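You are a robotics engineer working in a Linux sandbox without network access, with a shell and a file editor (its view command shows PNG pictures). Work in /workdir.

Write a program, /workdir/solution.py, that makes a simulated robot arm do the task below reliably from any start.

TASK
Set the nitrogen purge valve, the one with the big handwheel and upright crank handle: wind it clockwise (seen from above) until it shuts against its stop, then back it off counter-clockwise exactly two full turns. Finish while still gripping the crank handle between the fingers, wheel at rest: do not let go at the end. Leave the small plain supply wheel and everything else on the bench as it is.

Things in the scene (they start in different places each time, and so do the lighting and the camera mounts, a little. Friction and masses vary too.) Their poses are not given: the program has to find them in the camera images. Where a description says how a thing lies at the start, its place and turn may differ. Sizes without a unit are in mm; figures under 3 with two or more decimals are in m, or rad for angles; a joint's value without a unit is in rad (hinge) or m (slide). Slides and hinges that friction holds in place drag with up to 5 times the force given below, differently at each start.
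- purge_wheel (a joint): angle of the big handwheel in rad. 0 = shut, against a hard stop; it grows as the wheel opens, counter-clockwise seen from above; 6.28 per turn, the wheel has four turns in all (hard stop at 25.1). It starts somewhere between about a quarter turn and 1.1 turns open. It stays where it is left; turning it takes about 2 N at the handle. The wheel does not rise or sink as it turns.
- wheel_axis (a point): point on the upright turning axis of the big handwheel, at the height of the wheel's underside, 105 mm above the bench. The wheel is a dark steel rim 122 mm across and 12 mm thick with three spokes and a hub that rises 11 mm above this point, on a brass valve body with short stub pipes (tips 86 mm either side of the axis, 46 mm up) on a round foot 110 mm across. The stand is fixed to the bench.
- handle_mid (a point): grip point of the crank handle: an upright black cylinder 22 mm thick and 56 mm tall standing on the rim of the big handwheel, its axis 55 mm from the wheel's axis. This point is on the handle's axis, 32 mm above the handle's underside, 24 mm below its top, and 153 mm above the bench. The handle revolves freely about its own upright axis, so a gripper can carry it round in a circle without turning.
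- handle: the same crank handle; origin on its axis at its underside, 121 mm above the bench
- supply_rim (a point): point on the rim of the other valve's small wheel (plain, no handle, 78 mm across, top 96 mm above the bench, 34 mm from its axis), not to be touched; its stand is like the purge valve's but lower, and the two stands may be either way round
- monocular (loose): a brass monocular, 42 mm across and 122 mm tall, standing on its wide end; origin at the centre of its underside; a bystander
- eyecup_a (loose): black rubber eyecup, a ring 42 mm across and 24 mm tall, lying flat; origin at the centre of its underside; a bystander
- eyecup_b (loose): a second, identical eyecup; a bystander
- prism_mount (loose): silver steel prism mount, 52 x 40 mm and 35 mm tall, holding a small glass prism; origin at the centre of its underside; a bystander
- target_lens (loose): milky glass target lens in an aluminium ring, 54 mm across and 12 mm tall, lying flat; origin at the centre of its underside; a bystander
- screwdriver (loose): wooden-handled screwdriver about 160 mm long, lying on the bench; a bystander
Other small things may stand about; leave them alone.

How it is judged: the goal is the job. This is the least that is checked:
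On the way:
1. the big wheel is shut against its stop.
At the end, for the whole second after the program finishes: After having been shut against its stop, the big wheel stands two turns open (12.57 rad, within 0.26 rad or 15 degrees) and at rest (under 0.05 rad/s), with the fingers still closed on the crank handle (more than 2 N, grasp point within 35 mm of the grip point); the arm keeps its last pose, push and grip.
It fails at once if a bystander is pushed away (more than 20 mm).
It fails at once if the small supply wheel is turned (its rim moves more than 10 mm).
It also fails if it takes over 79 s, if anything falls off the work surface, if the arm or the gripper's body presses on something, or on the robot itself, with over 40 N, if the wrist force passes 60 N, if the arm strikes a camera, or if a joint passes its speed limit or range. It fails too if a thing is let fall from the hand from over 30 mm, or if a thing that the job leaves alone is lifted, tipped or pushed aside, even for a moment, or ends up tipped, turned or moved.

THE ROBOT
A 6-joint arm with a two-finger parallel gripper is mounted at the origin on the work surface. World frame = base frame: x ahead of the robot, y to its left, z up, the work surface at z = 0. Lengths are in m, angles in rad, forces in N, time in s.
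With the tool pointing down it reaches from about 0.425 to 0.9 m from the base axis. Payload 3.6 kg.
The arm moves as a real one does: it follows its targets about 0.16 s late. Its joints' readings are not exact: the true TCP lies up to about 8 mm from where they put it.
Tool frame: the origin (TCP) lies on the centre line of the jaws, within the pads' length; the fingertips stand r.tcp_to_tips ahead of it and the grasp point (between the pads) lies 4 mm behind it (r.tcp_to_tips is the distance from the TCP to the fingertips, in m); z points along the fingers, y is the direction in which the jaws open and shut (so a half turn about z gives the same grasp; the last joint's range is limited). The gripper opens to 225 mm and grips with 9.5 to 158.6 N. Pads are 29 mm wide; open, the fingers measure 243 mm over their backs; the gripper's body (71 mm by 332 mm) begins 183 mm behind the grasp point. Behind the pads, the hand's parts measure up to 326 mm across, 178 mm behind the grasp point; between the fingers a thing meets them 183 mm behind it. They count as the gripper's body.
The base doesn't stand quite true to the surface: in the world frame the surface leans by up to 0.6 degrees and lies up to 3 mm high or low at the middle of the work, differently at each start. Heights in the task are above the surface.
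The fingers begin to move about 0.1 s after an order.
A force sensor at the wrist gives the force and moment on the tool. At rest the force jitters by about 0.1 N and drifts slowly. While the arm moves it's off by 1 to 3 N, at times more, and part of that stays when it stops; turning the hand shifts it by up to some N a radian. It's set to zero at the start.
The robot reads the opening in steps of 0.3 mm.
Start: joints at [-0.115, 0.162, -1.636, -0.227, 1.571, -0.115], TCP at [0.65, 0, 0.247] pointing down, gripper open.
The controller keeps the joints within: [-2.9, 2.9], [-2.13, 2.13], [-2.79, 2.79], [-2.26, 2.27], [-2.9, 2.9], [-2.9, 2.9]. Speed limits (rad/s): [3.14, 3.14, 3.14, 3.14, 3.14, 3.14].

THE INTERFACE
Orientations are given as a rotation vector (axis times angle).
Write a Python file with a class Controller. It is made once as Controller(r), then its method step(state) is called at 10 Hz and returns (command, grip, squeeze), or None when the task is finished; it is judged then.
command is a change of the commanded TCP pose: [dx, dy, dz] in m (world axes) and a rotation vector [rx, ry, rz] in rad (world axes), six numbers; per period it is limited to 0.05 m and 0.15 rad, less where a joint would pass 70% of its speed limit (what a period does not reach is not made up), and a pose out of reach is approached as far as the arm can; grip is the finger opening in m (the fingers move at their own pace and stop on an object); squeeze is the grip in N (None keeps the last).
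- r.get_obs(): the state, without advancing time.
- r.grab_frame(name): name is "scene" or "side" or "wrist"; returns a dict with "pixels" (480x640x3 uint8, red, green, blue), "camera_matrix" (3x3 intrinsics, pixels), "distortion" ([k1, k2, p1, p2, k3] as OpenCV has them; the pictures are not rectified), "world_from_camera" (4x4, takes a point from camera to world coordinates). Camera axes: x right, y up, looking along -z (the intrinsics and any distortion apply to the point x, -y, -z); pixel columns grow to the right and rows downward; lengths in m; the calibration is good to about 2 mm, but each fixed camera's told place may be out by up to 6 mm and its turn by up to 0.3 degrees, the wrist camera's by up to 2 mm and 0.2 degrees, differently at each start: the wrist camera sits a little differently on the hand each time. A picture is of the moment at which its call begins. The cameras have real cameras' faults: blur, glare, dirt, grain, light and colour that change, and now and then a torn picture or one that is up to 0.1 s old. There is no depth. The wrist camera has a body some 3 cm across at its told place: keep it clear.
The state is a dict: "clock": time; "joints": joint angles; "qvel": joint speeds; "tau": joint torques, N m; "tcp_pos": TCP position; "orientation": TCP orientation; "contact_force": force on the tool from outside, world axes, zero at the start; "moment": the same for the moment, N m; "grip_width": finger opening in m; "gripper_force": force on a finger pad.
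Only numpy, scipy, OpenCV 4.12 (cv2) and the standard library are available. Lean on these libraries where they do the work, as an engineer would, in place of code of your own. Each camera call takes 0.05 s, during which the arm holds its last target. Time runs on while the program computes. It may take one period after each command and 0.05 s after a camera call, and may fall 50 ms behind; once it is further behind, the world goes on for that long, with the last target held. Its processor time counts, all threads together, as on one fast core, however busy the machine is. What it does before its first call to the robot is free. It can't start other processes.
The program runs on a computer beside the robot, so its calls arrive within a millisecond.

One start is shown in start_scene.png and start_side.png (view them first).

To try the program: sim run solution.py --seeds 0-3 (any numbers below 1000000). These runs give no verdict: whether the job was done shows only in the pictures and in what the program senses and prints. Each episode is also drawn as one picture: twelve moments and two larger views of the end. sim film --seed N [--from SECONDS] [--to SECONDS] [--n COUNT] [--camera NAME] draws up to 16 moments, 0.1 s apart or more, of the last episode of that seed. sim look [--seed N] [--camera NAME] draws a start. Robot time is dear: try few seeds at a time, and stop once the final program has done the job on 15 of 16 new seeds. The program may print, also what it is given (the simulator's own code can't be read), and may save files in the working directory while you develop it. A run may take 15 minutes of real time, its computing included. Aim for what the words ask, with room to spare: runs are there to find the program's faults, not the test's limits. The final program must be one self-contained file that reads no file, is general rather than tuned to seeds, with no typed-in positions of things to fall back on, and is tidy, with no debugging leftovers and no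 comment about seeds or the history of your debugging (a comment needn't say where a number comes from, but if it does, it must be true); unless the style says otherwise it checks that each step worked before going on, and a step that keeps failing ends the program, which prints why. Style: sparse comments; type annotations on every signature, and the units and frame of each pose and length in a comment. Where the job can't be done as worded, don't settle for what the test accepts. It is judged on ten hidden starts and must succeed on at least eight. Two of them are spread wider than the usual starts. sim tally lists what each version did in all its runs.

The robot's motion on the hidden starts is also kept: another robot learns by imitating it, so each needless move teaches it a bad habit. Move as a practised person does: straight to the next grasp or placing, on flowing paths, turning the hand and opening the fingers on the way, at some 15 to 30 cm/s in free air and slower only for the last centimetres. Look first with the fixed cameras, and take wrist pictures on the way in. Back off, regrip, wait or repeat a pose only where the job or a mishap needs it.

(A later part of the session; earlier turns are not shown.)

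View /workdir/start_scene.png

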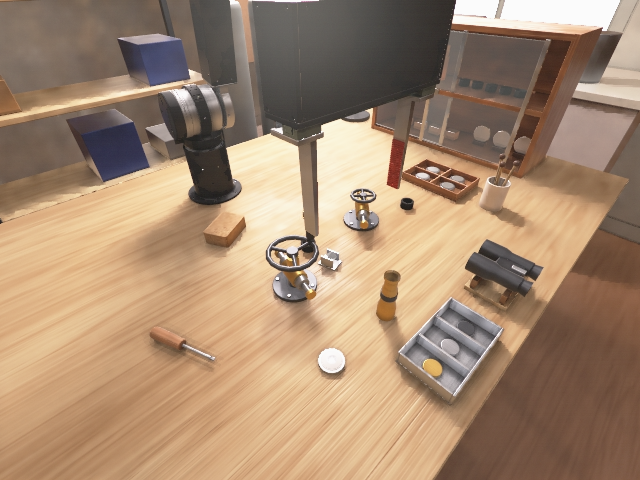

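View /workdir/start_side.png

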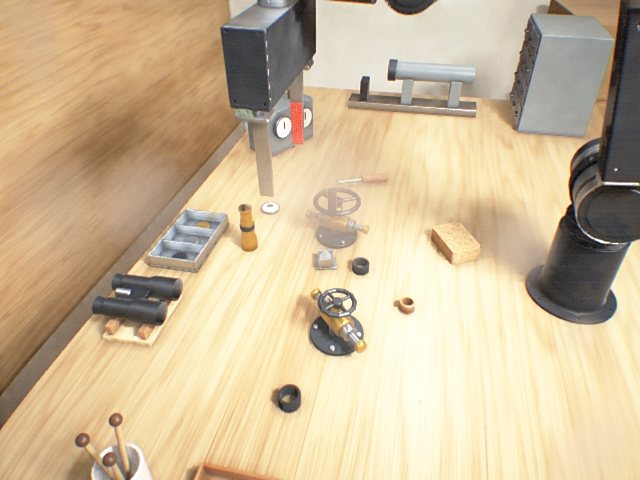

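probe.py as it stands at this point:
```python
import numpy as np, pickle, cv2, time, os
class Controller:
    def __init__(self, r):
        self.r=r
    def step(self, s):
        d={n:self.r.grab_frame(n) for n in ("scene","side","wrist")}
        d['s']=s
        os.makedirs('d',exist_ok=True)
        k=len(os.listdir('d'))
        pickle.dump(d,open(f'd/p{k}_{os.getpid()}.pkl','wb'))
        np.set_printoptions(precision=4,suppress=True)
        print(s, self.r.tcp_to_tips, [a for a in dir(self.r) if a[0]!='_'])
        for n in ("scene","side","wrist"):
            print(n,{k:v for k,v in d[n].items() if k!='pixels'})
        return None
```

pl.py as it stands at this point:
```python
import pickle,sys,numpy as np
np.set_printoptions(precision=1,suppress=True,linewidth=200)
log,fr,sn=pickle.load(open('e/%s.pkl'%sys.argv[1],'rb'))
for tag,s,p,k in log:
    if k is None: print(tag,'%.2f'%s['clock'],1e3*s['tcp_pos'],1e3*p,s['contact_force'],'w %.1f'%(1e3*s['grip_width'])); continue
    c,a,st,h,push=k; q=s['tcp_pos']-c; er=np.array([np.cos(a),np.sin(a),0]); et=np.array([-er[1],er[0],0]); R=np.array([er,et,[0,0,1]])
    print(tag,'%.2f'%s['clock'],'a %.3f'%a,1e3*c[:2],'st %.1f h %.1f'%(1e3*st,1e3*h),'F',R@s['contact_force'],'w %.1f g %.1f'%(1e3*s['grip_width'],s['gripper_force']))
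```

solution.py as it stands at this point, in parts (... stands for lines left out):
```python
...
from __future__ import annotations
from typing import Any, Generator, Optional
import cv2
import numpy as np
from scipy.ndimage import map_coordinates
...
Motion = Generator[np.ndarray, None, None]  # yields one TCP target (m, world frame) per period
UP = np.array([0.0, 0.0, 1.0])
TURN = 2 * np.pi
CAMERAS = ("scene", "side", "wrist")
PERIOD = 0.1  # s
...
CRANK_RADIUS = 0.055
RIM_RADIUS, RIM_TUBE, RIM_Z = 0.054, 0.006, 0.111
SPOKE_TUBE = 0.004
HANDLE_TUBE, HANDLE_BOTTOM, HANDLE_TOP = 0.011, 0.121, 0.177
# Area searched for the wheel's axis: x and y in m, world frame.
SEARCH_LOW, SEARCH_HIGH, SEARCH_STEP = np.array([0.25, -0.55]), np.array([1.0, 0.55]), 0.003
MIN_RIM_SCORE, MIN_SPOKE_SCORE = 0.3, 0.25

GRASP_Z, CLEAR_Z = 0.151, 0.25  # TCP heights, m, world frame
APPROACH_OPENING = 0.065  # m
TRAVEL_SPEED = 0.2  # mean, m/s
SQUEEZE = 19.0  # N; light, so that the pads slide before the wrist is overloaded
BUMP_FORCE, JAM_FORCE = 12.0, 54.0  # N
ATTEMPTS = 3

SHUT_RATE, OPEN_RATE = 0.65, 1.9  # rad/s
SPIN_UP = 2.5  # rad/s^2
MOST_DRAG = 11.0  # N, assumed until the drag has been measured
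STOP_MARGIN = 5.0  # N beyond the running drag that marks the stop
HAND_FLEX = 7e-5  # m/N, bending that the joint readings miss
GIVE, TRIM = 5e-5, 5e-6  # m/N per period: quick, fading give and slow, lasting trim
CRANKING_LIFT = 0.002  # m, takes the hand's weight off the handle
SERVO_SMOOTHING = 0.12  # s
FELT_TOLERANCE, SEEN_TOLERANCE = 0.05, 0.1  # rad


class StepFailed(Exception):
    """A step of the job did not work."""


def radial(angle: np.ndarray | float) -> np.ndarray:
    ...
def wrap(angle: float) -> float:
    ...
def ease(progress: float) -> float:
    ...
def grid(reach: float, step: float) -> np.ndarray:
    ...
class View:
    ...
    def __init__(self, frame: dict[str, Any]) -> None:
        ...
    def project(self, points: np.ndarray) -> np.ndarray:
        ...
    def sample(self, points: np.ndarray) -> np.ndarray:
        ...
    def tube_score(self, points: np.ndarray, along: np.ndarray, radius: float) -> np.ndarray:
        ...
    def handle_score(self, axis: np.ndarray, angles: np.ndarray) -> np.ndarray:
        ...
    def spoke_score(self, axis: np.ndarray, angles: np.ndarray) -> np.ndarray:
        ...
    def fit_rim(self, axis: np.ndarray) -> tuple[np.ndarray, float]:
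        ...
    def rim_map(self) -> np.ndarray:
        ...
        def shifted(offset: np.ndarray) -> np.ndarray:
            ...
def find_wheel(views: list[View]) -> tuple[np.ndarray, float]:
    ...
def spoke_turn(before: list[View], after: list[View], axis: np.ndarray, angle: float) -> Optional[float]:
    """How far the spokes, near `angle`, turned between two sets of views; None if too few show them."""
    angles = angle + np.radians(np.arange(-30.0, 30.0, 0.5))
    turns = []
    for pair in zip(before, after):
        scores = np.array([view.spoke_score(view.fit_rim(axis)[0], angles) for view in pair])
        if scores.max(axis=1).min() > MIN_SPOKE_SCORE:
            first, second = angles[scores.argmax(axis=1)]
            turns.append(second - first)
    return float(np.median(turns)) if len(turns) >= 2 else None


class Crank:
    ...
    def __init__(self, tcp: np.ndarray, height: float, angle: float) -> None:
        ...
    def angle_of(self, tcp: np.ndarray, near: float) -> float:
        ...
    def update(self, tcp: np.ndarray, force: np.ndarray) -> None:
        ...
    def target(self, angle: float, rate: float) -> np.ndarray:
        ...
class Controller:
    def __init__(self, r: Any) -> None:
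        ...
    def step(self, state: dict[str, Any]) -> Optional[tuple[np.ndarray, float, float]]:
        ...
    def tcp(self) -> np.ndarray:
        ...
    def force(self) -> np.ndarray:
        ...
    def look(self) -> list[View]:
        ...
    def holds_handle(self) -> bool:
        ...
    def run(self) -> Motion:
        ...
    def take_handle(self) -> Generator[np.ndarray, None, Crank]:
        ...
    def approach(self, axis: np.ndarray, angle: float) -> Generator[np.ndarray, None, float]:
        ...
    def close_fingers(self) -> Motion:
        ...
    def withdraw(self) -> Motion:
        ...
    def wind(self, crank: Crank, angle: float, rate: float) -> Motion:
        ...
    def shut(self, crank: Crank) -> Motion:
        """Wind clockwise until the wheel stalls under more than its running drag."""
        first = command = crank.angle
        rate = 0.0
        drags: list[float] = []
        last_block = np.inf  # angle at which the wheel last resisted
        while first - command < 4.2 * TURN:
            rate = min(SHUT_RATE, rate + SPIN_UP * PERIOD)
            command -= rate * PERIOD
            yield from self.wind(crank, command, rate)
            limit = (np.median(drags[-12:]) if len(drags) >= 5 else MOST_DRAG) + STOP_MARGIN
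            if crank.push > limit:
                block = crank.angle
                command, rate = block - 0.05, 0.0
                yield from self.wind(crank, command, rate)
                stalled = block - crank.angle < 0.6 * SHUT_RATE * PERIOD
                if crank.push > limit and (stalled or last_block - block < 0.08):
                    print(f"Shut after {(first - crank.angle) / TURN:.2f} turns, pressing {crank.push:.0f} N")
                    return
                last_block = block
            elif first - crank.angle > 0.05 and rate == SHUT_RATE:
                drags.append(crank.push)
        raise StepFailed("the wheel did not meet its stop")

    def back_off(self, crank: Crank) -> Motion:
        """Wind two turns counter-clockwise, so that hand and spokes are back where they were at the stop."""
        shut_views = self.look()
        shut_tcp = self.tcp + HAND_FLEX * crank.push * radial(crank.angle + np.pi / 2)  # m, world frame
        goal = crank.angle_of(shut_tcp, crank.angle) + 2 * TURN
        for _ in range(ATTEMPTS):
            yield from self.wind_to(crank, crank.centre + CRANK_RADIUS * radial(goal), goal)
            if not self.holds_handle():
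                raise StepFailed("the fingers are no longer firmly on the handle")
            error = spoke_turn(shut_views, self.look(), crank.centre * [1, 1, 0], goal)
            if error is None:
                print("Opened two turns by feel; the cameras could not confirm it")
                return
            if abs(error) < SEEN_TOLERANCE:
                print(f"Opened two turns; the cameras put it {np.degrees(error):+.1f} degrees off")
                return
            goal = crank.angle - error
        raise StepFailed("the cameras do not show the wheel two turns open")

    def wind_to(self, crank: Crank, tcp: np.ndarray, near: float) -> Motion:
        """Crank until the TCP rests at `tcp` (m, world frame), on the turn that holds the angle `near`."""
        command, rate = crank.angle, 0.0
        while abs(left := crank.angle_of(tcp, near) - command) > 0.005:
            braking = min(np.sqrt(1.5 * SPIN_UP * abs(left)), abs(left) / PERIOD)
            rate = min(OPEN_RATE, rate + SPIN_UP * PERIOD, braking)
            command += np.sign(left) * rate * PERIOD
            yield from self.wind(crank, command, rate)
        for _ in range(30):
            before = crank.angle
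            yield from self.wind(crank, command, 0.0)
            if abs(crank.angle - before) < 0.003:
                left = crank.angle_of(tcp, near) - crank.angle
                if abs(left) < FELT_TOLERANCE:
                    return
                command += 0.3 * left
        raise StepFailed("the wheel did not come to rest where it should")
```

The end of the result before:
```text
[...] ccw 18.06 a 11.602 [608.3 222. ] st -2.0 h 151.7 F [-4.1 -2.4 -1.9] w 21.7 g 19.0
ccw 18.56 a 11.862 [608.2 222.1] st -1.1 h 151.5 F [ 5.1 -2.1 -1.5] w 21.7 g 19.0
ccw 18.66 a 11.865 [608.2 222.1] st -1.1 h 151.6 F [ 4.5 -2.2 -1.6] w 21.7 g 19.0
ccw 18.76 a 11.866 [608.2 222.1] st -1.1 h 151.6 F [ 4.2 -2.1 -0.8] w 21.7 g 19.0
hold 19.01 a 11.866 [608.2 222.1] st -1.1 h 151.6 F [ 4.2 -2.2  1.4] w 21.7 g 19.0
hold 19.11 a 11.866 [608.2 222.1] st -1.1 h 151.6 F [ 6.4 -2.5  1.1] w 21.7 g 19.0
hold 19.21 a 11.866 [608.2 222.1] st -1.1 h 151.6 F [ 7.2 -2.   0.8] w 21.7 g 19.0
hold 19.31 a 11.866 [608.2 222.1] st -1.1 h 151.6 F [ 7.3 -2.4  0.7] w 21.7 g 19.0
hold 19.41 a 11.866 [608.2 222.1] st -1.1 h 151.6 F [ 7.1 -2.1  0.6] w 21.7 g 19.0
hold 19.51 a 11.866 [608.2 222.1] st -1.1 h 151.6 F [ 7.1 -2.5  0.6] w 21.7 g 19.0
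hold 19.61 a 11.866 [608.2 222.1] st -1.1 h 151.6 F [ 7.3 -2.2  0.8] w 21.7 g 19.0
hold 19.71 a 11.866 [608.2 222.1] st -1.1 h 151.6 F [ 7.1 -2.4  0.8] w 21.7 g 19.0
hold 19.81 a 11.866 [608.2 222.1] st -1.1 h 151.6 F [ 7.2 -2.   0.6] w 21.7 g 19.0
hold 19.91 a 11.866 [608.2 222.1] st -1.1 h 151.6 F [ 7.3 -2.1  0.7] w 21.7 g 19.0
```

```bash
cd /workdir; python3 - <<'E'
s=open('solution.py').read()
def rep(a,b):
    global s
    assert s.count(a)==1,a
    s=s.replace(a,b)
rep("SQUEEZE = 19.0","SQUEEZE = 22.0")
rep("block - 0.05, 0.0","block - 0.03, 0.0")
rep("SERVO_SMOOTHING = 0.12  # s","SERVO_SMOOTHING, SERVO_LAG = 0.12, 0.16  # s")
rep("FELT_TOLERANCE, SEEN_TOLERANCE = 0.05, 0.1  # rad","SEEN_TOLERANCE = 0.1  # rad\nSTILL_STEP, STILL_PERIODS = 0.0015, 5  # rad per period, and for how many periods")
rep("    return float(np.median(turns)) if len(turns) >= 2 else None\n","""    agreed = [turn for turn in turns if abs(turn - np.median(turns)) < SEEN_TOLERANCE / 2]
    return float(np.mean(agreed)) if len(agreed) >= 2 else None
""")
rep("None if too few show them.","None unless two cameras agree.")
rep("How far the spokes, near `angle`, turned between two sets of views;","The spokes' turn, near `angle`, between two sets of views;")
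rep("""goal), goal)
""","""goal), goal)
            yield from self.come_to_rest(crank)
""")
a=s.index("        command, rate = crank.angle, 0.0\n        while abs(left")
s=s[:a]+'''        sense = np.sign(near - crank.angle)
        command, rate, under_way = crank.angle, 0.0, 0.0
        while (left := sense * (crank.angle_of(tcp, near) - crank.angle) - under_way) > 0.01:
            if abs(command - crank.angle) > under_way + 0.3:
                raise StepFailed("the wheel does not follow the hand")
            previous = rate
            rate = min(OPEN_RATE, rate + SPIN_UP * PERIOD, np.sqrt(1.5 * SPIN_UP * left), left / PERIOD)
            command += sense * rate * PERIOD
            under_way = rate * PERIOD + previous * (SERVO_LAG - PERIOD)  # ordered but not yet done, rad
            yield from self.wind(crank, command, rate)

    def come_to_rest(self, crank: Crank) -> Motion:
        angles = [crank.angle]
        for _ in range(40):
            yield self.target
            crank.update(self.tcp, self.force)
            angles.append(crank.angle)
            if len(angles) > STILL_PERIODS and np.abs(np.diff(angles)[-STILL_PERIODS:]).max() < STILL_STEP:
                return
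        raise StepFailed("the wheel did not come to rest")
'''
rep("Crank until the TCP rests at `tcp`","Crank the TCP round to `tcp`")
open('solution.py','w').write(s)
E
mkdir -p old; mv e/* old/; cat solution.py devtail.py > dev.py; sim run dev.py --seeds 13-16 | grep -v drawn; python3 st.py; sim run probe.py --seeds 100-123 >/dev/null
cat > t2.py <<'E'
import pickle,glob
from solution import *
np.set_printoptions(precision=2,suppress=True,linewidth=200)
fs=sorted(glob.glob('d/p*.pkl'),key=lambda f:int(f.split('_')[1][:-4])); T=[]
for f in fs:
    d=pickle.load(open(f,'rb')); vs=[View(d[n]) for n in CAMERAS]
    c,a=find_wheel(vs); fits=[v.fit_rim(c) for v in vs]; A=a+np.arange(3)*TURN/3
    m=cv2.GaussianBlur(sum(v.rim_map() for v in vs),(0,0),1); ij=np.unravel_index(m.argmax(),m.shape); m1=m.max(); cv2.circle(m,(int(ij[1]),int(ij[0])),12,0,-1)
    H=np.array([v.handle_score(cc,A) for v,(cc,s) in zip(vs,fits)]); h=H.sum(0)
    print(len(T),c[:2],'%.2f/%.2f'%(m1,m.max()),np.array([s for _,s in fits]),'margin %.2f'%(h[0]-h[1:].max()),*H)
    r=[]
    for n,v,(cc,_) in list(zip(CAMERAS,vs,fits))[:2]:
        p=v.project(cc+0.13*UP); k=2
        M=np.array([[k,0,75-k*p[0]],[0,k,75-k*p[1]]]); im=cv2.warpAffine(d[n]['pixels'][...,::-1],M,(150,150))
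        for q in [cc+.111*UP]+[cc+0.055*radial(a)+z*UP for z in (.121,.15,.177)]:
            cv2.circle(im,tuple((M@np.append(v.project(q),1)).round().astype(int)),2,(0,255,0),-1)
        r.append(im)
    T.append(np.hstack(r))
T=T[16:]
cv2.imwrite('o.png',np.vstack([np.hstack(T[i:i+4]) for i in range(0,24,4)]))
E
python3 t2.py
```

View /workdir/o.png

```text
seed 13: ran (24.79 s, 0.09 s of it while the program computed)
  peaks (forces smoothed over 0.04 s; joint_speed as a share of its limit): {'wrist_N': 32.26, 'joint_speed': 0.14}
  printed:
    Shut after 1.10 turns, pressing 27 N
    Opened two turns; the cameras put it +0.8 degrees off
    log 18747
seed 14: ran (21.21 s, 0.11 s of it while the program computed)
  peaks (forces smoothed over 0.04 s; joint_speed as a share of its limit): {'wrist_N': 35.45, 'joint_speed': 0.11}
  printed:
    Shut after 0.74 turns, pressing 28 N
    Opened two turns; the cameras put it +2.0 degrees off
    log 18752
seed 15: ran (24.85 s, 0.15 s of it while the program computed)
  peaks (forces smoothed over 0.04 s; joint_speed as a share of its limit): {'wrist_N': 30.98, 'joint_speed': 0.15}
  printed:
    Shut after 1.10 turns, pressing 26 N
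    Opened two turns; the cameras put it +0.7 degrees off
    log 18755
seed 16: ran (23.22 s, 0.22 s of it while the program computed)
  peaks (forces smoothed over 0.04 s; joint_speed as a share of its limit): {'wrist_N': 28.85, 'joint_speed': 0.13}
  printed:
    Shut after 0.94 turns, pressing 21 N
    Opened two turns; the cameras put it -0.2 degrees off
    log 18751
4 run
e/18747.pkl | cw rms [11.   2.9  9. ] max [30.2 21.7 23.3] drag 2.0 dev 1.2 last [ 2.1 21.7] | ccw rms [13.3  3.8  8.8] max [33.4 26.8 25. ]
    drift [1.7 2.4] c [462.6 -89. ] rmin 0.417 seen [ 0.8  1.  -0.5] [0.58, 0.88, 0.22] stop -4 handle-tcp [ 2.  -1.1] hold rad/s 0.004 F [ 7.2 -2.  -0.7]
    wrist [ 0.3 -1. ] 0.58 [ 0.8 -2. ] 0.63 [ 0.8 -2. ] 0.64 first [-0.2 -5. ]
e/18751.pkl | cw rms [7.5 6.6 8.4] max [27.2 15.6 27.1] drag 6.5 dev 1.0 last [ 6.7 15.6] | ccw rms [9.4 7.2 9.6] max [25.5 21.4 22.9]
    drift [1.2 1.1] c [ 467.8 -111.9] rmin 0.426 seen [-1.   0.5  2.2] [0.39, 0.92, 0.15] stop -5 handle-tcp [-0.   1.2] hold rad/s 0.004 F [-8.9 -5.7  0.6]
    wrist [-0.6  0.2] 0.63 [-0.1 -0.3] 0.54 [-0.1 -0.3] 0.59 first [ 4.9 -7.3]
e/18752.pkl | cw rms [6.4 5.7 6.1] max [25.3 21.2 18.3] drag 5.2 dev 0.7 last [ 5.4 21.2] | ccw rms [9.8 6.8 6.2] max [25.8 27.6 19.9]
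    drift [1.6 0.8] c [ 618.8 -115.9] rmin 0.575 seen [2.5 2.2 2. ] [0.95, 0.87, 0.48] stop 22 handle-tcp [1.7 0.4] hold rad/s 0.003 F [13.8  0.4 -2.3]
    wrist [1.2 1.1] 0.56 [1.7 0.6] 0.59 [1.2 0.6] 0.59 first [ 3.2 -2.4]
e/18755.pkl | cw rms [8.3 6.6 7.2] max [29.4 27.8 17.5] drag 6.1 dev 0.8 last [ 6.1 27.8] | ccw rms [8.6 7.5 8.9] max [23.4 26.5 22. ]
    drift [4.8 2.8] c [472.2 239.2] rmin 0.474 seen [1.  0.3 0.5] [0.41, 0.94, 0.45] stop -43 handle-tcp [4.3 2.7] hold rad/s 0.003 F [ 0.8 -8.3  5.1]
    wrist [4.  2.3] 0.58 [4.  2.3] 0.49 [4.  2.3] 0.51 first [ 8.  -2.7]
0 [0.49 0.11] 1.64/0.38 [0.44 0.8  0.46] margin 1.25 [ 0.79 -0.    0.18] [ 0.48  0.13 -0.01] [0.18 0.05 0.02]
1 [ 0.51 -0.09] 1.64/0.47 [0.77 0.72 0.65] margin 1.51 [ 0.98  0.19 -0.07] [ 0.66  0.06 -0.01] [ 0.01 -0.12 -0.12]
2 [0.58 0.11] 2.11/0.36 [0.74 0.92 0.62] margin 1.68 [ 0.76  0.06 -0.01] [ 0.2  -0.04 -0.48] [ 0.66 -0.08  0.01]
3 [ 0.61 -0.19] 1.99/0.37 [0.77 0.8  0.56] margin 1.55 [0.96 0.28 0.25] [ 0.4  -0.   -0.05] [ 0.54 -0.04  0.16]
4 [0.62 0.08] 2.40/0.59 [0.85 0.84 0.71] margin 2.63 [ 0.92 -0.13 -0.01] [ 0.79  0.01 -0.18] [ 0.6  -0.36 -0.13]
5 [ 0.49 -0.11] 2.05/0.52 [0.81 0.89 0.47] margin 1.29 [0.61 0.   0.12] [ 0.79  0.24 -0.01] [ 0.12 -0.02 -0.03]
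6 [0.66 0.25] 2.21/0.45 [0.77 0.91 0.56] margin 0.72 [ 0.93 -0.03  0.2 ] [ 0.2  -0.11 -0.09] [0.   0.07 0.31]
7 [ 0.52 -0.06] 1.91/0.53 [0.59 0.86 0.72] margin 1.85 [ 0.88 -0.27  0.  ] [ 0.84 -0.01 -0.25] [0.01 0.16 0.05]
8 [0.46 0.2 ] 1.47/0.30 [0.63 0.88 0.33] margin 1.22 [0.82 0.02 0.  ] [ 0.54 -0.02 -0.35] [0.01 0.15 0.  ]
9 [0.53 0.  ] 1.57/0.38 [0.63 0.87 0.58] margin 1.57 [ 0.55 -0.06  0.07] [0.92 0.05 0.3 ] [0.59 0.14 0.12]
10 [0.58 0.13] 2.11/0.40 [0.77 0.82 0.57] margin 2.31 [ 0.76  0.01 -0.16] [ 0.86  0.06 -0.01] [0.75 0.   0.14]
11 [0.62 0.21] 1.84/0.33 [0.69 0.81 0.55] margin 1.64 [ 0.78  0.13 -0.32] [ 0.87 -0.06  0.25] [0.2  0.12 0.01]
12 [ 0.59 -0.15] 2.27/0.46 [0.78 0.88 0.52] margin 1.42 [ 0.53  0.29 -0.03] [ 0.98  0.18 -0.05] [ 0.36 -0.02  0.06]
13 [ 0.46 -0.09] 1.95/0.38 [0.79 0.86 0.4 ] margin 1.77 [0.83 0.   0.13] [0.84 0.2  0.01] [0.32 0.01 0.05]
14 [ 0.62 -0.12] 2.08/0.49 [0.76 0.87 0.55] margin 1.40 [ 0.54 -0.07 -0.04] [0.94 0.25 0.08] [ 0.47  0.37 -0.03]
15 [0.48 0.24] 1.42/0.46 [0.71 0.87 0.28] margin 1.95 [ 0.84 -0.01 -0.  ] [ 0.84  0.17 -0.15] [ 0.39 -0.04  0.  ]
16 [0.68 0.15] 2.46/0.53 [0.76 0.84 0.73] margin 2.32 [ 0.96 -0.04 -0.43] [ 0.28 -0.11  0.02] [0.94 0.01 0.03]
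17 [ 0.57 -0.19] 2.09/0.38 [0.85 0.74 0.66] margin 1.91 [0.99 0.36 0.1 ] [0.71 0.01 0.11] [0.68 0.09 0.03]
18 [0.48 0.12] 1.91/0.38 [0.8  0.77 0.38] margin 0.62 [0.99 0.16 0.15] [-0.22 -0.03 -0.09] [-0.    0.02  0.06]
19 [ 0.53 -0.29] 1.68/0.37 [0.82 0.87 0.39] margin 1.95 [0.91 0.06 0.  ] [0.96 0.03 0.16] [0.43 0.26 0.  ]
20 [0.55 0.22] 1.53/0.37 [0.73 0.81 0.43] margin 2.28 [ 0.91  0.01 -0.04] [ 0.96 -0.5  -0.03] [ 0.22  0.01 -0.11]
21 [0.47 0.18] 1.97/0.42 [0.87 0.76 0.42] margin 1.74 [ 0.99 -0.17 -0.08] [ 0.3  -0.   -0.18] [ 0.03 -0.28 -0.17]
22 [ 0.6  -0.13] 2.08/0.56 [0.84 0.86 0.58] margin 1.36 [ 0.8  -0.2   0.22] [ 0.48 -0.09 -0.01] [ 0.29 -0.    0.01]
23 [0.59 0.15] 1.49/0.45 [0.68 0.87 0.48] margin 1.99 [ 0.93 -0.09  0.05] [0.93 0.21 0.03] [0.35 0.06 0.15]
24 [0.56 0.1 ] 2.14/0.57 [0.74 0.89 0.72] margin 1.38 [ 0.69 -0.07 -0.  ] [0.98 0.14 0.32] [0.18 0.07 0.16]
25 [ 0.56 -0.23] 2.00/0.41 [0.71 0.85 0.52] margin 1.41 [0.41 0.   0.15] [ 0.92 -0.07 -0.01] [ 0.22  0.   -0.01]
26 [ 0.49 -0.18] 1.56/0.39 [0.75 0.85 0.51] margin 1.79 [ 0.72 -0.48 -0.01] [ 0.97 -0.11 -0.12] [-0.01 -0.26  0.01]
27 [0.61 0.03] 2.19/0.48 [0.91 0.74 0.69] margin 2.44 [ 0.84 -0.5  -0.02] [ 0.43 -0.05  0.01] [ 0.91 -0.27 -0.25]
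28 [0.64 0.28] 1.67/0.45 [0.63 0.83 0.4 ] margin 2.38 [ 0.82 -0.04  0.03] [ 0.95 -0.06 -0.56] [0.51 0.   0.  ]
29 [0.46 0.19] 1.59/0.43 [0.78 0.8  0.32] margin 0.66 [ 0.66 -0.02 -0.04] [-0.29  0.22 -0.45] [0.5  0.01 0.04]
30 [ 0.55 -0.16] 1.87/0.40 [0.81 0.82 0.4 ] margin 1.94 [ 0.98  0.01 -0.55] [ 0.41 -0.03 -0.06] [ 0.47 -0.06 -0.22]
31 [ 0.48 -0.27] 1.68/0.32 [0.81 0.86 0.13] margin 1.81 [ 0.93 -0.35  0.05] [ 0.83 -0.06 -0.17] [-0.    0.    0.07]
32 [0.66 0.2 ] 2.02/0.46 [0.75 0.89 0.5 ] margin 1.72 [ 0.8  -0.06  0.51] [ 0.83 -0.1  -0.46] [ 0.14 -0.24  0.  ]
33 [0.61 0.21] 1.72/0.37 [0.51 0.86 0.39] margin 2.02 [ 0.69 -0.06  0.17] [ 0.89 -0.03 -0.49] [ 0.21 -0.14  0.05]
34 [ 0.47 -0.23] 1.30/0.37 [0.66 0.77 0.11] margin 1.51 [ 0.62 -0.11 -0.01] [ 0.94 -0.09 -0.04] [-0.06 -0.01  0.03]
35 [0.6  0.19] 1.67/0.40 [0.56 0.83 0.61] margin 1.54 [0.74 0.1  0.01] [ 0.91  0.52 -0.1 ] [0.78 0.26 0.08]
36 [0.54 0.18] 1.39/0.50 [0.6  0.87 0.46] margin 1.16 [ 0.13 -0.2  -0.06] [ 0.59  0.08 -0.06] [ 0.46  0.14 -0.24]
37 [0.6  0.05] 2.21/0.39 [0.8  0.79 0.56] margin 1.75 [ 0.94 -0.43  0.23] [ 0.35  0.16 -0.03] [ 0.64 -0.08 -0.03]
38 [0.56 0.11] 1.99/0.40 [0.68 0.81 0.71] margin 1.89 [ 0.67 -0.    0.07] [ 0.96  0.08 -0.12] [ 0.29 -0.03 -0.09]
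39 [ 0.55 -0.2 ] 2.00/0.52 [0.76 0.83 0.45] margin 2.11 [ 0.59 -0.07 -0.01] [ 0.96 -0.09 -0.06] [ 0.47  0.07 -0.05]
```

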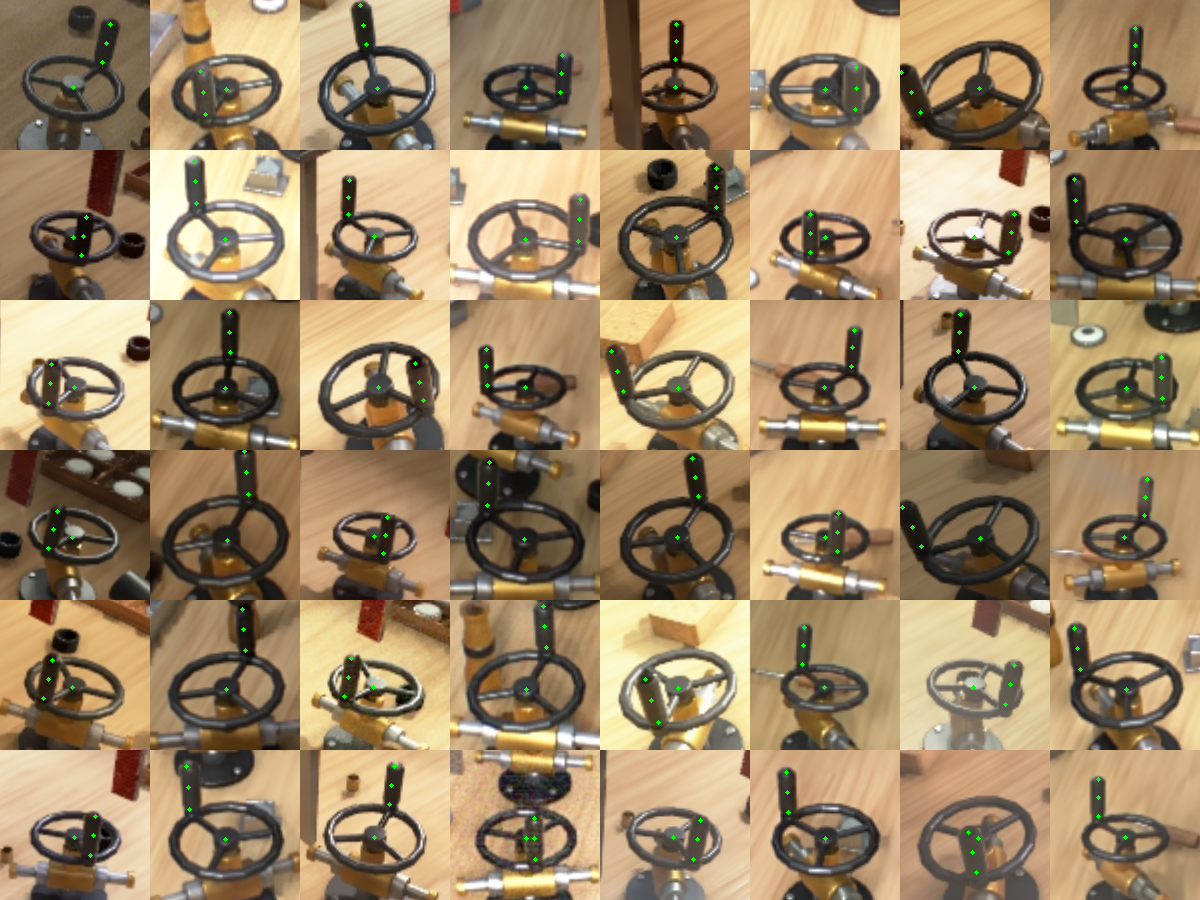

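```bash
cd /workdir; python3 pl.py 18755 | cut -c1-90 | tail -32 | head -24; cat solution.py > retry.py; cat >> retry.py <<'E'
_f=find_wheel; _n=[]
def find_wheel(v):
    c,a=_f(v); _n.append(1)
    return c,a+(TURN/3 if len(_n)==1 else 0)
E
sim run retry.py --seeds 1; sed -n 1,52p solution.py; sed -n '/def back_off/,$p' solution.py; awk 'length>115' solution.py
```

```text
ccw 20.30 a 9.888 [472.3 238.8] st 0.6 h 153.5 F [ 0.5 -6.8 -1.7] w 21.7 g 22.0
ccw 20.40 a 10.059 [472.2 238.8] st -0.4 h 153.0 F [-20.7  -5.4 -13. ] w 21.7 g 22.0
ccw 20.50 a 10.205 [472.2 238.8] st -1.0 h 153.4 F [-19.7  -6.5  -0.5] w 21.7 g 22.0
ccw 20.60 a 10.388 [472.2 238.9] st -0.1 h 154.7 F [ 1.5 -6.7 20.1] w 21.7 g 21.9
ccw 20.70 a 10.591 [472.2 239. ] st 0.5 h 155.3 F [ 4.7 -6.9 18.2] w 21.7 g 21.9
ccw 20.80 a 10.779 [472.2 239.1] st 0.8 h 155.3 F [ 4.7 -6.3 11.2] w 21.7 g 21.9
ccw 20.90 a 10.963 [472.2 239.1] st 1.0 h 155.2 F [ 5.7 -6.1  8.8] w 21.7 g 21.9
ccw 21.00 a 11.142 [472.2 239.2] st 1.2 h 155.1 F [ 6.5 -5.6  8.2] w 21.7 g 21.9
ccw 21.10 a 11.312 [472.2 239.2] st 1.0 h 155.1 F [ 1.7 -6.   7.2] w 21.7 g 22.0
ccw 21.20 a 11.460 [472.2 239.2] st 0.6 h 155.2 F [-3.7 -5.7  9.5] w 21.7 g 22.0
ccw 21.30 a 11.587 [472.2 239.2] st 0.7 h 155.2 F [ 1.7 -6.   8.1] w 21.7 g 21.9
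ccw 21.40 a 11.690 [472.2 239.2] st 1.0 h 155.1 F [ 4.8 -6.   5.8] w 21.7 g 21.9
ccw 21.50 a 11.772 [472.2 239.2] st 1.1 h 154.9 F [ 5.6 -5.7  4.3] w 21.7 g 21.9
ccw 21.60 a 11.835 [472.2 239.2] st 1.3 h 154.9 F [ 6.3 -5.4  4.4] w 21.7 g 21.9
ccw 21.70 a 11.874 [472.2 239.2] st 1.4 h 154.9 F [ 6.3 -5.6  5. ] w 21.7 g 21.9
ccw 21.80 a 11.890 [472.2 239.2] st 1.4 h 154.9 F [ 6.  -5.7  5. ] w 21.7 g 21.9
ccw 21.90 a 11.894 [472.2 239.2] st 1.4 h 155.0 F [ 5.8 -5.7  4.9] w 21.7 g 21.9
ccw 22.00 a 11.894 [472.2 239.2] st 1.4 h 155.0 F [ 5.9 -5.8  5.1] w 21.7 g 21.9
ccw 22.10 a 11.895 [472.2 239.2] st 1.5 h 155.0 F [ 5.9 -6.   5.1] w 21.7 g 21.9
ccw 22.20 a 11.894 [472.2 239.2] st 1.5 h 155.0 F [ 5.8 -5.7  5.1] w 21.7 g 21.9
ccw 22.30 a 11.895 [472.2 239.2] st 1.5 h 155.1 F [ 6.  -5.9  4.9] w 21.7 g 21.9
ccw 22.40 a 11.895 [472.2 239.2] st 1.6 h 155.1 F [ 6.  -5.7  5.2] w 21.7 g 21.9
hold 22.65 a 11.895 [472.2 239.2] st 1.6 h 155.1 F [ 5.9 -6.   5. ] w 21.7 g 21.9
hold 22.75 a 11.895 [472.2 239.2] st 1.6 h 155.1 F [ 5.8 -5.8  5.1] w 21.7 g 21.9
seed 1: ran (20.39 s, 0.39 s of it while the program computed)
  peaks (forces smoothed over 0.04 s; joint_speed as a share of its limit): {'wrist_N': 36.59, 'joint_speed': 0.15}
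  printed:
    Grasp attempt 1: the fingers closed to 0.001 m, not on the handle
    Shut after 0.27 turns, pressing 30 N
    Opened two turns; the cameras put it +0.7 degrees off
seed 1 drawn, picture: /workdir/pics/film_60_1.png
1 run
"""Shut the purge valve by its crank, then open it two turns and keep hold of the handle.

Lengths are in m, angles in rad, forces in N. Points and directions are in the world frame;
wheel angles count counter-clockwise from world x, seen from above. The hand points down throughout.
"""
from __future__ import annotations

from typing import Any, Generator, Optional

import cv2
import numpy as np
from scipy.ndimage import map_coordinates

cv2.setNumThreads(1)

Motion = Generator[np.ndarray, None, None]  # yields one TCP target (m, world frame) per period

UP = np.array([0.0, 0.0, 1.0])
TURN = 2 * np.pi
CAMERAS = ("scene", "side", "wrist")
PERIOD = 0.1  # s

# Valve geometry, m; heights are above the bench.
CRANK_RADIUS = 0.055
RIM_RADIUS, RIM_TUBE, RIM_Z = 0.054, 0.006, 0.111
SPOKE_TUBE = 0.004
HANDLE_TUBE, HANDLE_BOTTOM, HANDLE_TOP = 0.011, 0.121, 0.177

# Area searched for the wheel's axis: x and y in m, world frame.
SEARCH_LOW, SEARCH_HIGH, SEARCH_STEP = np.array([0.25, -0.55]), np.array([1.0, 0.55]), 0.003
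MIN_RIM_SCORE, MIN_SPOKE_SCORE = 0.3, 0.25

GRASP_Z, CLEAR_Z = 0.151, 0.25  # TCP heights, m, world frame
APPROACH_OPENING = 0.065  # m
TRAVEL_SPEED = 0.2  # mean, m/s
SQUEEZE = 22.0  # N; light, so that the pads slide before the wrist is overloaded
BUMP_FORCE, JAM_FORCE = 12.0, 54.0  # N
ATTEMPTS = 3

SHUT_RATE, OPEN_RATE = 0.65, 1.9  # rad/s
SPIN_UP = 2.5  # rad/s^2
MOST_DRAG = 11.0  # N, assumed until the drag has been measured
STOP_MARGIN = 5.0  # N beyond the running drag that marks the stop
HAND_FLEX = 7e-5  # m/N, bending that the joint readings miss
GIVE, TRIM = 5e-5, 5e-6  # m/N per period: quick, fading give and slow, lasting trim
CRANKING_LIFT = 0.002  # m, takes the hand's weight off the handle
SERVO_SMOOTHING, SERVO_LAG = 0.12, 0.16  # s
SEEN_TOLERANCE = 0.1  # rad
STILL_STEP, STILL_PERIODS = 0.0015, 5  # rad per period, and for how many periods


class StepFailed(Exception):
    def back_off(self, crank: Crank) -> Motion:
        """Wind two turns counter-clockwise, so that hand and spokes are back where they were at the stop."""
        shut_views = self.look()
        shut_tcp = self.tcp + HAND_FLEX * crank.push * radial(crank.angle + np.pi / 2)  # m, world frame
        goal = crank.angle_of(shut_tcp, crank.angle) + 2 * TURN
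        for _ in range(ATTEMPTS):
            yield from self.wind_to(crank, crank.centre + CRANK_RADIUS * radial(goal), goal)
            yield from self.come_to_rest(crank)
            if not self.holds_handle():
                raise StepFailed("the fingers are no longer firmly on the handle")
            error = spoke_turn(shut_views, self.look(), crank.centre * [1, 1, 0], goal)
            if error is None:
                print("Opened two turns by feel; the cameras could not confirm it")
                return
            if abs(error) < SEEN_TOLERANCE:
                print(f"Opened two turns; the cameras put it {np.degrees(error):+.1f} degrees off")
                return
            goal = crank.angle - error
        raise StepFailed("the cameras do not show the wheel two turns open")

    def wind_to(self, crank: Crank, tcp: np.ndarray, near: float) -> Motion:
        """Crank the TCP round to `tcp` (m, world frame), on the turn that holds the angle `near`."""
        sense = np.sign(near - crank.angle)
        command, rate, under_way = crank.angle, 0.0, 0.0
        while (left := sense * (crank.angle_of(tcp, near) - crank.angle) - under_way) > 0.01:
            if abs(command - crank.angle) > under_way + 0.3:
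                raise StepFailed("the wheel does not follow the hand")
            previous = rate
            rate = min(OPEN_RATE, rate + SPIN_UP * PERIOD, np.sqrt(1.5 * SPIN_UP * left), left / PERIOD)
            command += sense * rate * PERIOD
            under_way = rate * PERIOD + previous * (SERVO_LAG - PERIOD)  # ordered but not yet done, rad
            yield from self.wind(crank, command, rate)

    def come_to_rest(self, crank: Crank) -> Motion:
        angles = [crank.angle]
        for _ in range(40):
            yield self.target
            crank.update(self.tcp, self.force)
            angles.append(crank.angle)
            if len(angles) > STILL_PERIODS and np.abs(np.diff(angles)[-STILL_PERIODS:]).max() < STILL_STEP:
                return
        raise StepFailed("the wheel did not come to rest")
```

```bash
cd /workdir; sed -i "s/# m, takes the hand's weight off the handle/# m, offsets the downward preload that builds up while cranking/" solution.py; sim run solution.py --seeds 2000-2007
```

```text
seed 2000: ran (16.09 s, 0.09 s of it while the program computed)
  peaks (forces smoothed over 0.04 s; joint_speed as a share of its limit): {'wrist_N': 35.58, 'joint_speed': 0.12}
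  printed:
    Shut after 0.30 turns, pressing 25 N
    Opened two turns; the cameras put it +0.8 degrees off
seed 2001: ran (20.52 s, 0.23 s of it while the program computed)
  peaks (forces smoothed over 0.04 s; joint_speed as a share of its limit): {'wrist_N': 36.65, 'joint_speed': 0.1}
  printed:
    Shut after 0.77 turns, pressing 28 N
    Opened two turns; the cameras put it +2.7 degrees off
seed 2002: ran (19.21 s, 0.11 s of it while the program computed)
  peaks (forces smoothed over 0.04 s; joint_speed as a share of its limit): {'wrist_N': 40.45, 'joint_speed': 0.16}
  printed:
    Shut after 0.58 turns, pressing 28 N
    Opened two turns; the cameras put it +0.5 degrees off
seed 2003: ran (22.09 s, 0.09 s of it while the program computed)
  peaks (forces smoothed over 0.04 s; joint_speed as a share of its limit): {'wrist_N': 36.28, 'joint_speed': 0.15}
  printed:
    Shut after 0.87 turns, pressing 27 N
    Opened two turns; the cameras put it +2.8 degrees off
seed 2004: ran (19.87 s, 0.07 s of it while the program computed)
  peaks (forces smoothed over 0.04 s; joint_speed as a share of its limit): {'wrist_N': 31.19, 'joint_speed': 0.15}
  printed:
    Shut after 0.64 turns, pressing 17 N
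    Opened two turns; the cameras put it +2.2 degrees off
seed 2005: ran (18.37 s, 0.17 s of it while the program computed)
  peaks (forces smoothed over 0.04 s; joint_speed as a share of its limit): {'wrist_N': 30.17, 'joint_speed': 0.14}
  printed:
    Shut after 0.55 turns, pressing 16 N
    Opened two turns; the cameras put it -0.5 degrees off
seed 2006: ran (22.75 s, 0.15 s of it while the program computed)
  peaks (forces smoothed over 0.04 s; joint_speed as a share of its limit): {'wrist_N': 45.92, 'joint_speed': 0.09}
  printed:
    Shut after 1.00 turns, pressing 22 N
    Opened two turns; the cameras put it +0.5 degrees off
seed 2007: ran (18.07 s, 0.17 s of it while the program computed)
  peaks (forces smoothed over 0.04 s; joint_speed as a share of its limit): {'wrist_N': 41.49, 'joint_speed': 0.16}
  printed:
    Shut after 0.44 turns, pressing 34 N
    Opened two turns; the cameras put it -0.2 degrees off
seed 2000 drawn, picture: /workdir/pics/film_68_2000.png
seed 2001 drawn, picture: /workdir/pics/film_68_2001.png
seed 2002 drawn, picture: /workdir/pics/film_68_2002.png
seed 2003 drawn, picture: /workdir/pics/film_68_2003.png
seed 2004 drawn, picture: /workdir/pics/film_68_2004.png
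seed 2005 drawn, picture: /workdir/pics/film_68_2005.png
seed 2006 drawn, picture: /workdir/pics/film_68_2006.png
seed 2007 drawn, picture: /workdir/pics/film_68_2007.png
8 run
```

```bash
cd /workdir; sim run solution.py --seeds 2008-2015 | grep -v drawn; sim tally | tail -8
```

View /workdir/pics/film_68_2006.png

```text
seed 2008: ran (20.31 s, 0.21 s of it while the program computed)
  peaks (forces smoothed over 0.04 s; joint_speed as a share of its limit): {'wrist_N': 28.5, 'joint_speed': 0.17}
  printed:
    Shut after 0.75 turns, pressing 20 N
    Opened two turns by feel; the cameras could not confirm it
seed 2009: ran (16.39 s, 0.19 s of it while the program computed)
  peaks (forces smoothed over 0.04 s; joint_speed as a share of its limit): {'wrist_N': 31.01, 'joint_speed': 0.1}
  printed:
    Shut after 0.34 turns, pressing 27 N
    Opened two turns; the cameras put it +0.2 degrees off
seed 2010: ran (18.07 s, 0.17 s of it while the program computed)
  peaks (forces smoothed over 0.04 s; joint_speed as a share of its limit): {'wrist_N': 30.1, 'joint_speed': 0.13}
  printed:
    Shut after 0.48 turns, pressing 21 N
    Opened two turns; the cameras put it +0.7 degrees off
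seed 2011: ran (19.37 s, 0.17 s of it while the program computed)
  peaks (forces smoothed over 0.04 s; joint_speed as a share of its limit): {'wrist_N': 26.53, 'joint_speed': 0.15}
  printed:
    Shut after 0.64 turns, pressing 18 N
    Opened two turns; the cameras put it +0.8 degrees off
seed 2012: ran (21.18 s, 0.18 s of it while the program computed)
  peaks (forces smoothed over 0.04 s; joint_speed as a share of its limit): {'wrist_N': 35.89, 'joint_speed': 0.2}
  printed:
    Shut after 0.83 turns, pressing 28 N
    Opened two turns; the cameras put it +1.5 degrees off
seed 2013: ran (19.85 s, 0.15 s of it while the program computed)
  peaks (forces smoothed over 0.04 s; joint_speed as a share of its limit): {'wrist_N': 43.82, 'joint_speed': 0.16}
  printed:
    Shut after 0.61 turns, pressing 21 N
    Opened two turns; the cameras put it +2.0 degrees off
seed 2014: ran (23.57 s, 0.17 s of it while the program computed)
  peaks (forces smoothed over 0.04 s; joint_speed as a share of its limit): {'wrist_N': 31.35, 'joint_speed': 0.15}
  printed:
    Shut after 1.03 turns, pressing 16 N
    Opened two turns; the cameras put it +0.0 degrees off
seed 2015: ran (23.69 s, 0.19 s of it while the program computed)
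  peaks (forces smoothed over 0.04 s; joint_speed as a share of its limit): {'wrist_N': 34.99, 'joint_speed': 0.14}
  printed:
    Shut after 1.11 turns, pressing 29 N
    Opened two turns; the cameras put it +1.7 degrees off
8 run
version 3, dev.py: 2 runs, on seeds 0-1; peak wrist force 43 N, highest fall 0 mm, largest shift of a thing to be left alone 0 mm
version 4, dev.py: 2 runs, on seeds 0-1; peak wrist force 44 N, highest fall 0 mm, largest shift of a thing to be left alone 0 mm
version 5, tune.py: 1 runs, on seeds 1; peak wrist force 43 N, highest fall 0 mm, largest shift of a thing to be left alone 0 mm
version 6, tune.py: 2 runs, on seeds 1-2; peak wrist force 40 N, highest fall 0 mm, largest shift of a thing to be left alone 0 mm
version 7, dev.py: 6 runs, on seeds 10-15; peak wrist force 36 N, highest fall 0 mm, largest shift of a thing to be left alone 0 mm
version 8, dev.py: 4 runs, on seeds 13-16; peak wrist force 36 N, highest fall 0 mm, largest shift of a thing to be left alone 0 mm
version 9, retry.py: 1 runs, on seeds 1; peak wrist force 37 N, highest fall 0 mm, largest shift of a thing to be left alone 0 mm
version 10, solution.py as it stands: 16 runs, on seeds 2000-2015; peak wrist force 46 N, highest fall 0 mm, largest shift of a thing to be left alone 0 mm
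```

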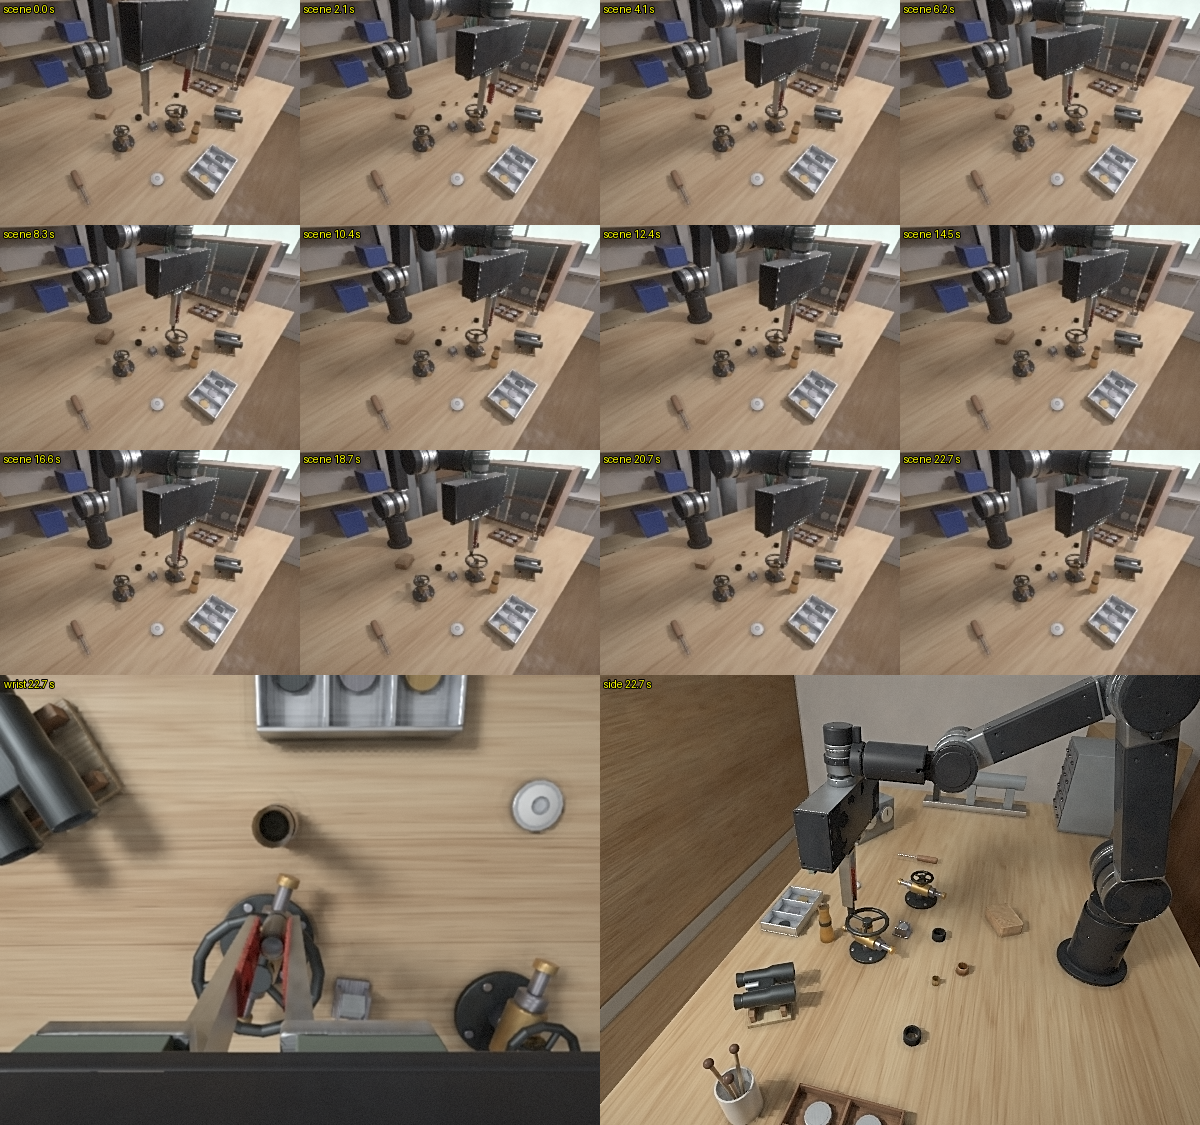

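```bash
cd /workdir; sim film --seed 2008 --from 10.4 --to 20.3 --n 12 --camera wrist
```

```text
picture: /workdir/pics/part_0_2008.png
```

View /workdir/pics/part_0_2008.png

```bash
cd /workdir; rm -rf d e old keep id.pkl m_*.png o.png __pycache__ dev*.py retry.py exp.py probe.py vis.py t1.py t2.py st.py pl*.py idn.py mont.py; ls
```

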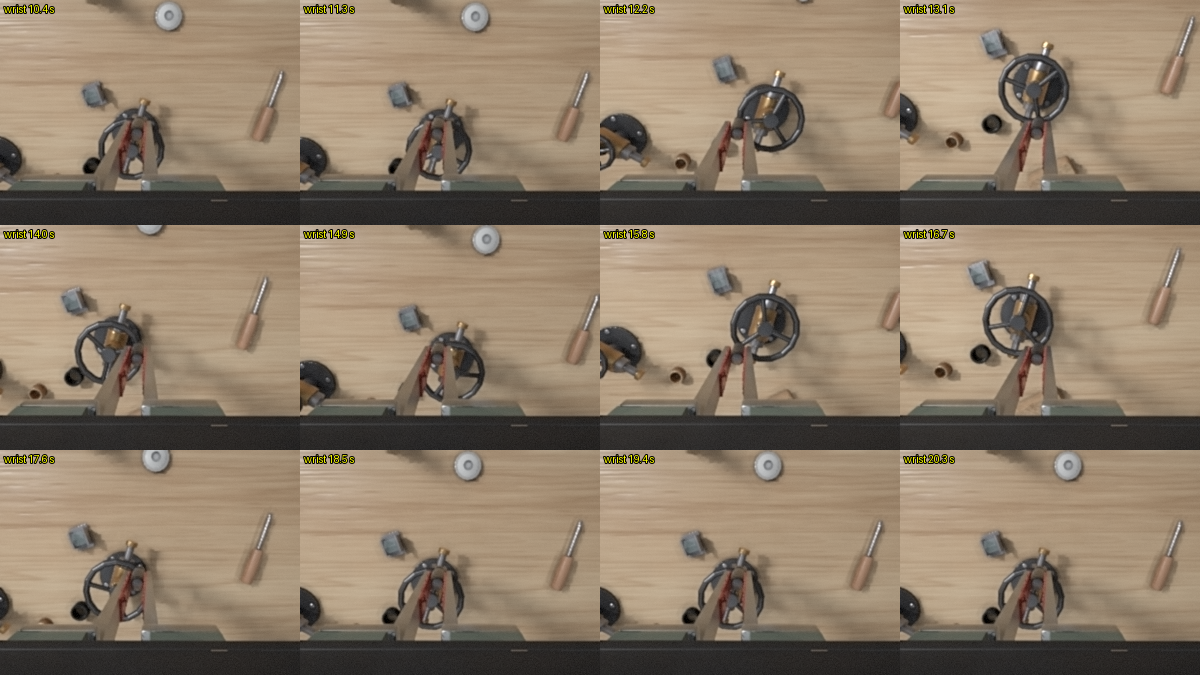

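```text
pics
solution.py
start_scene.png
start_side.png
```

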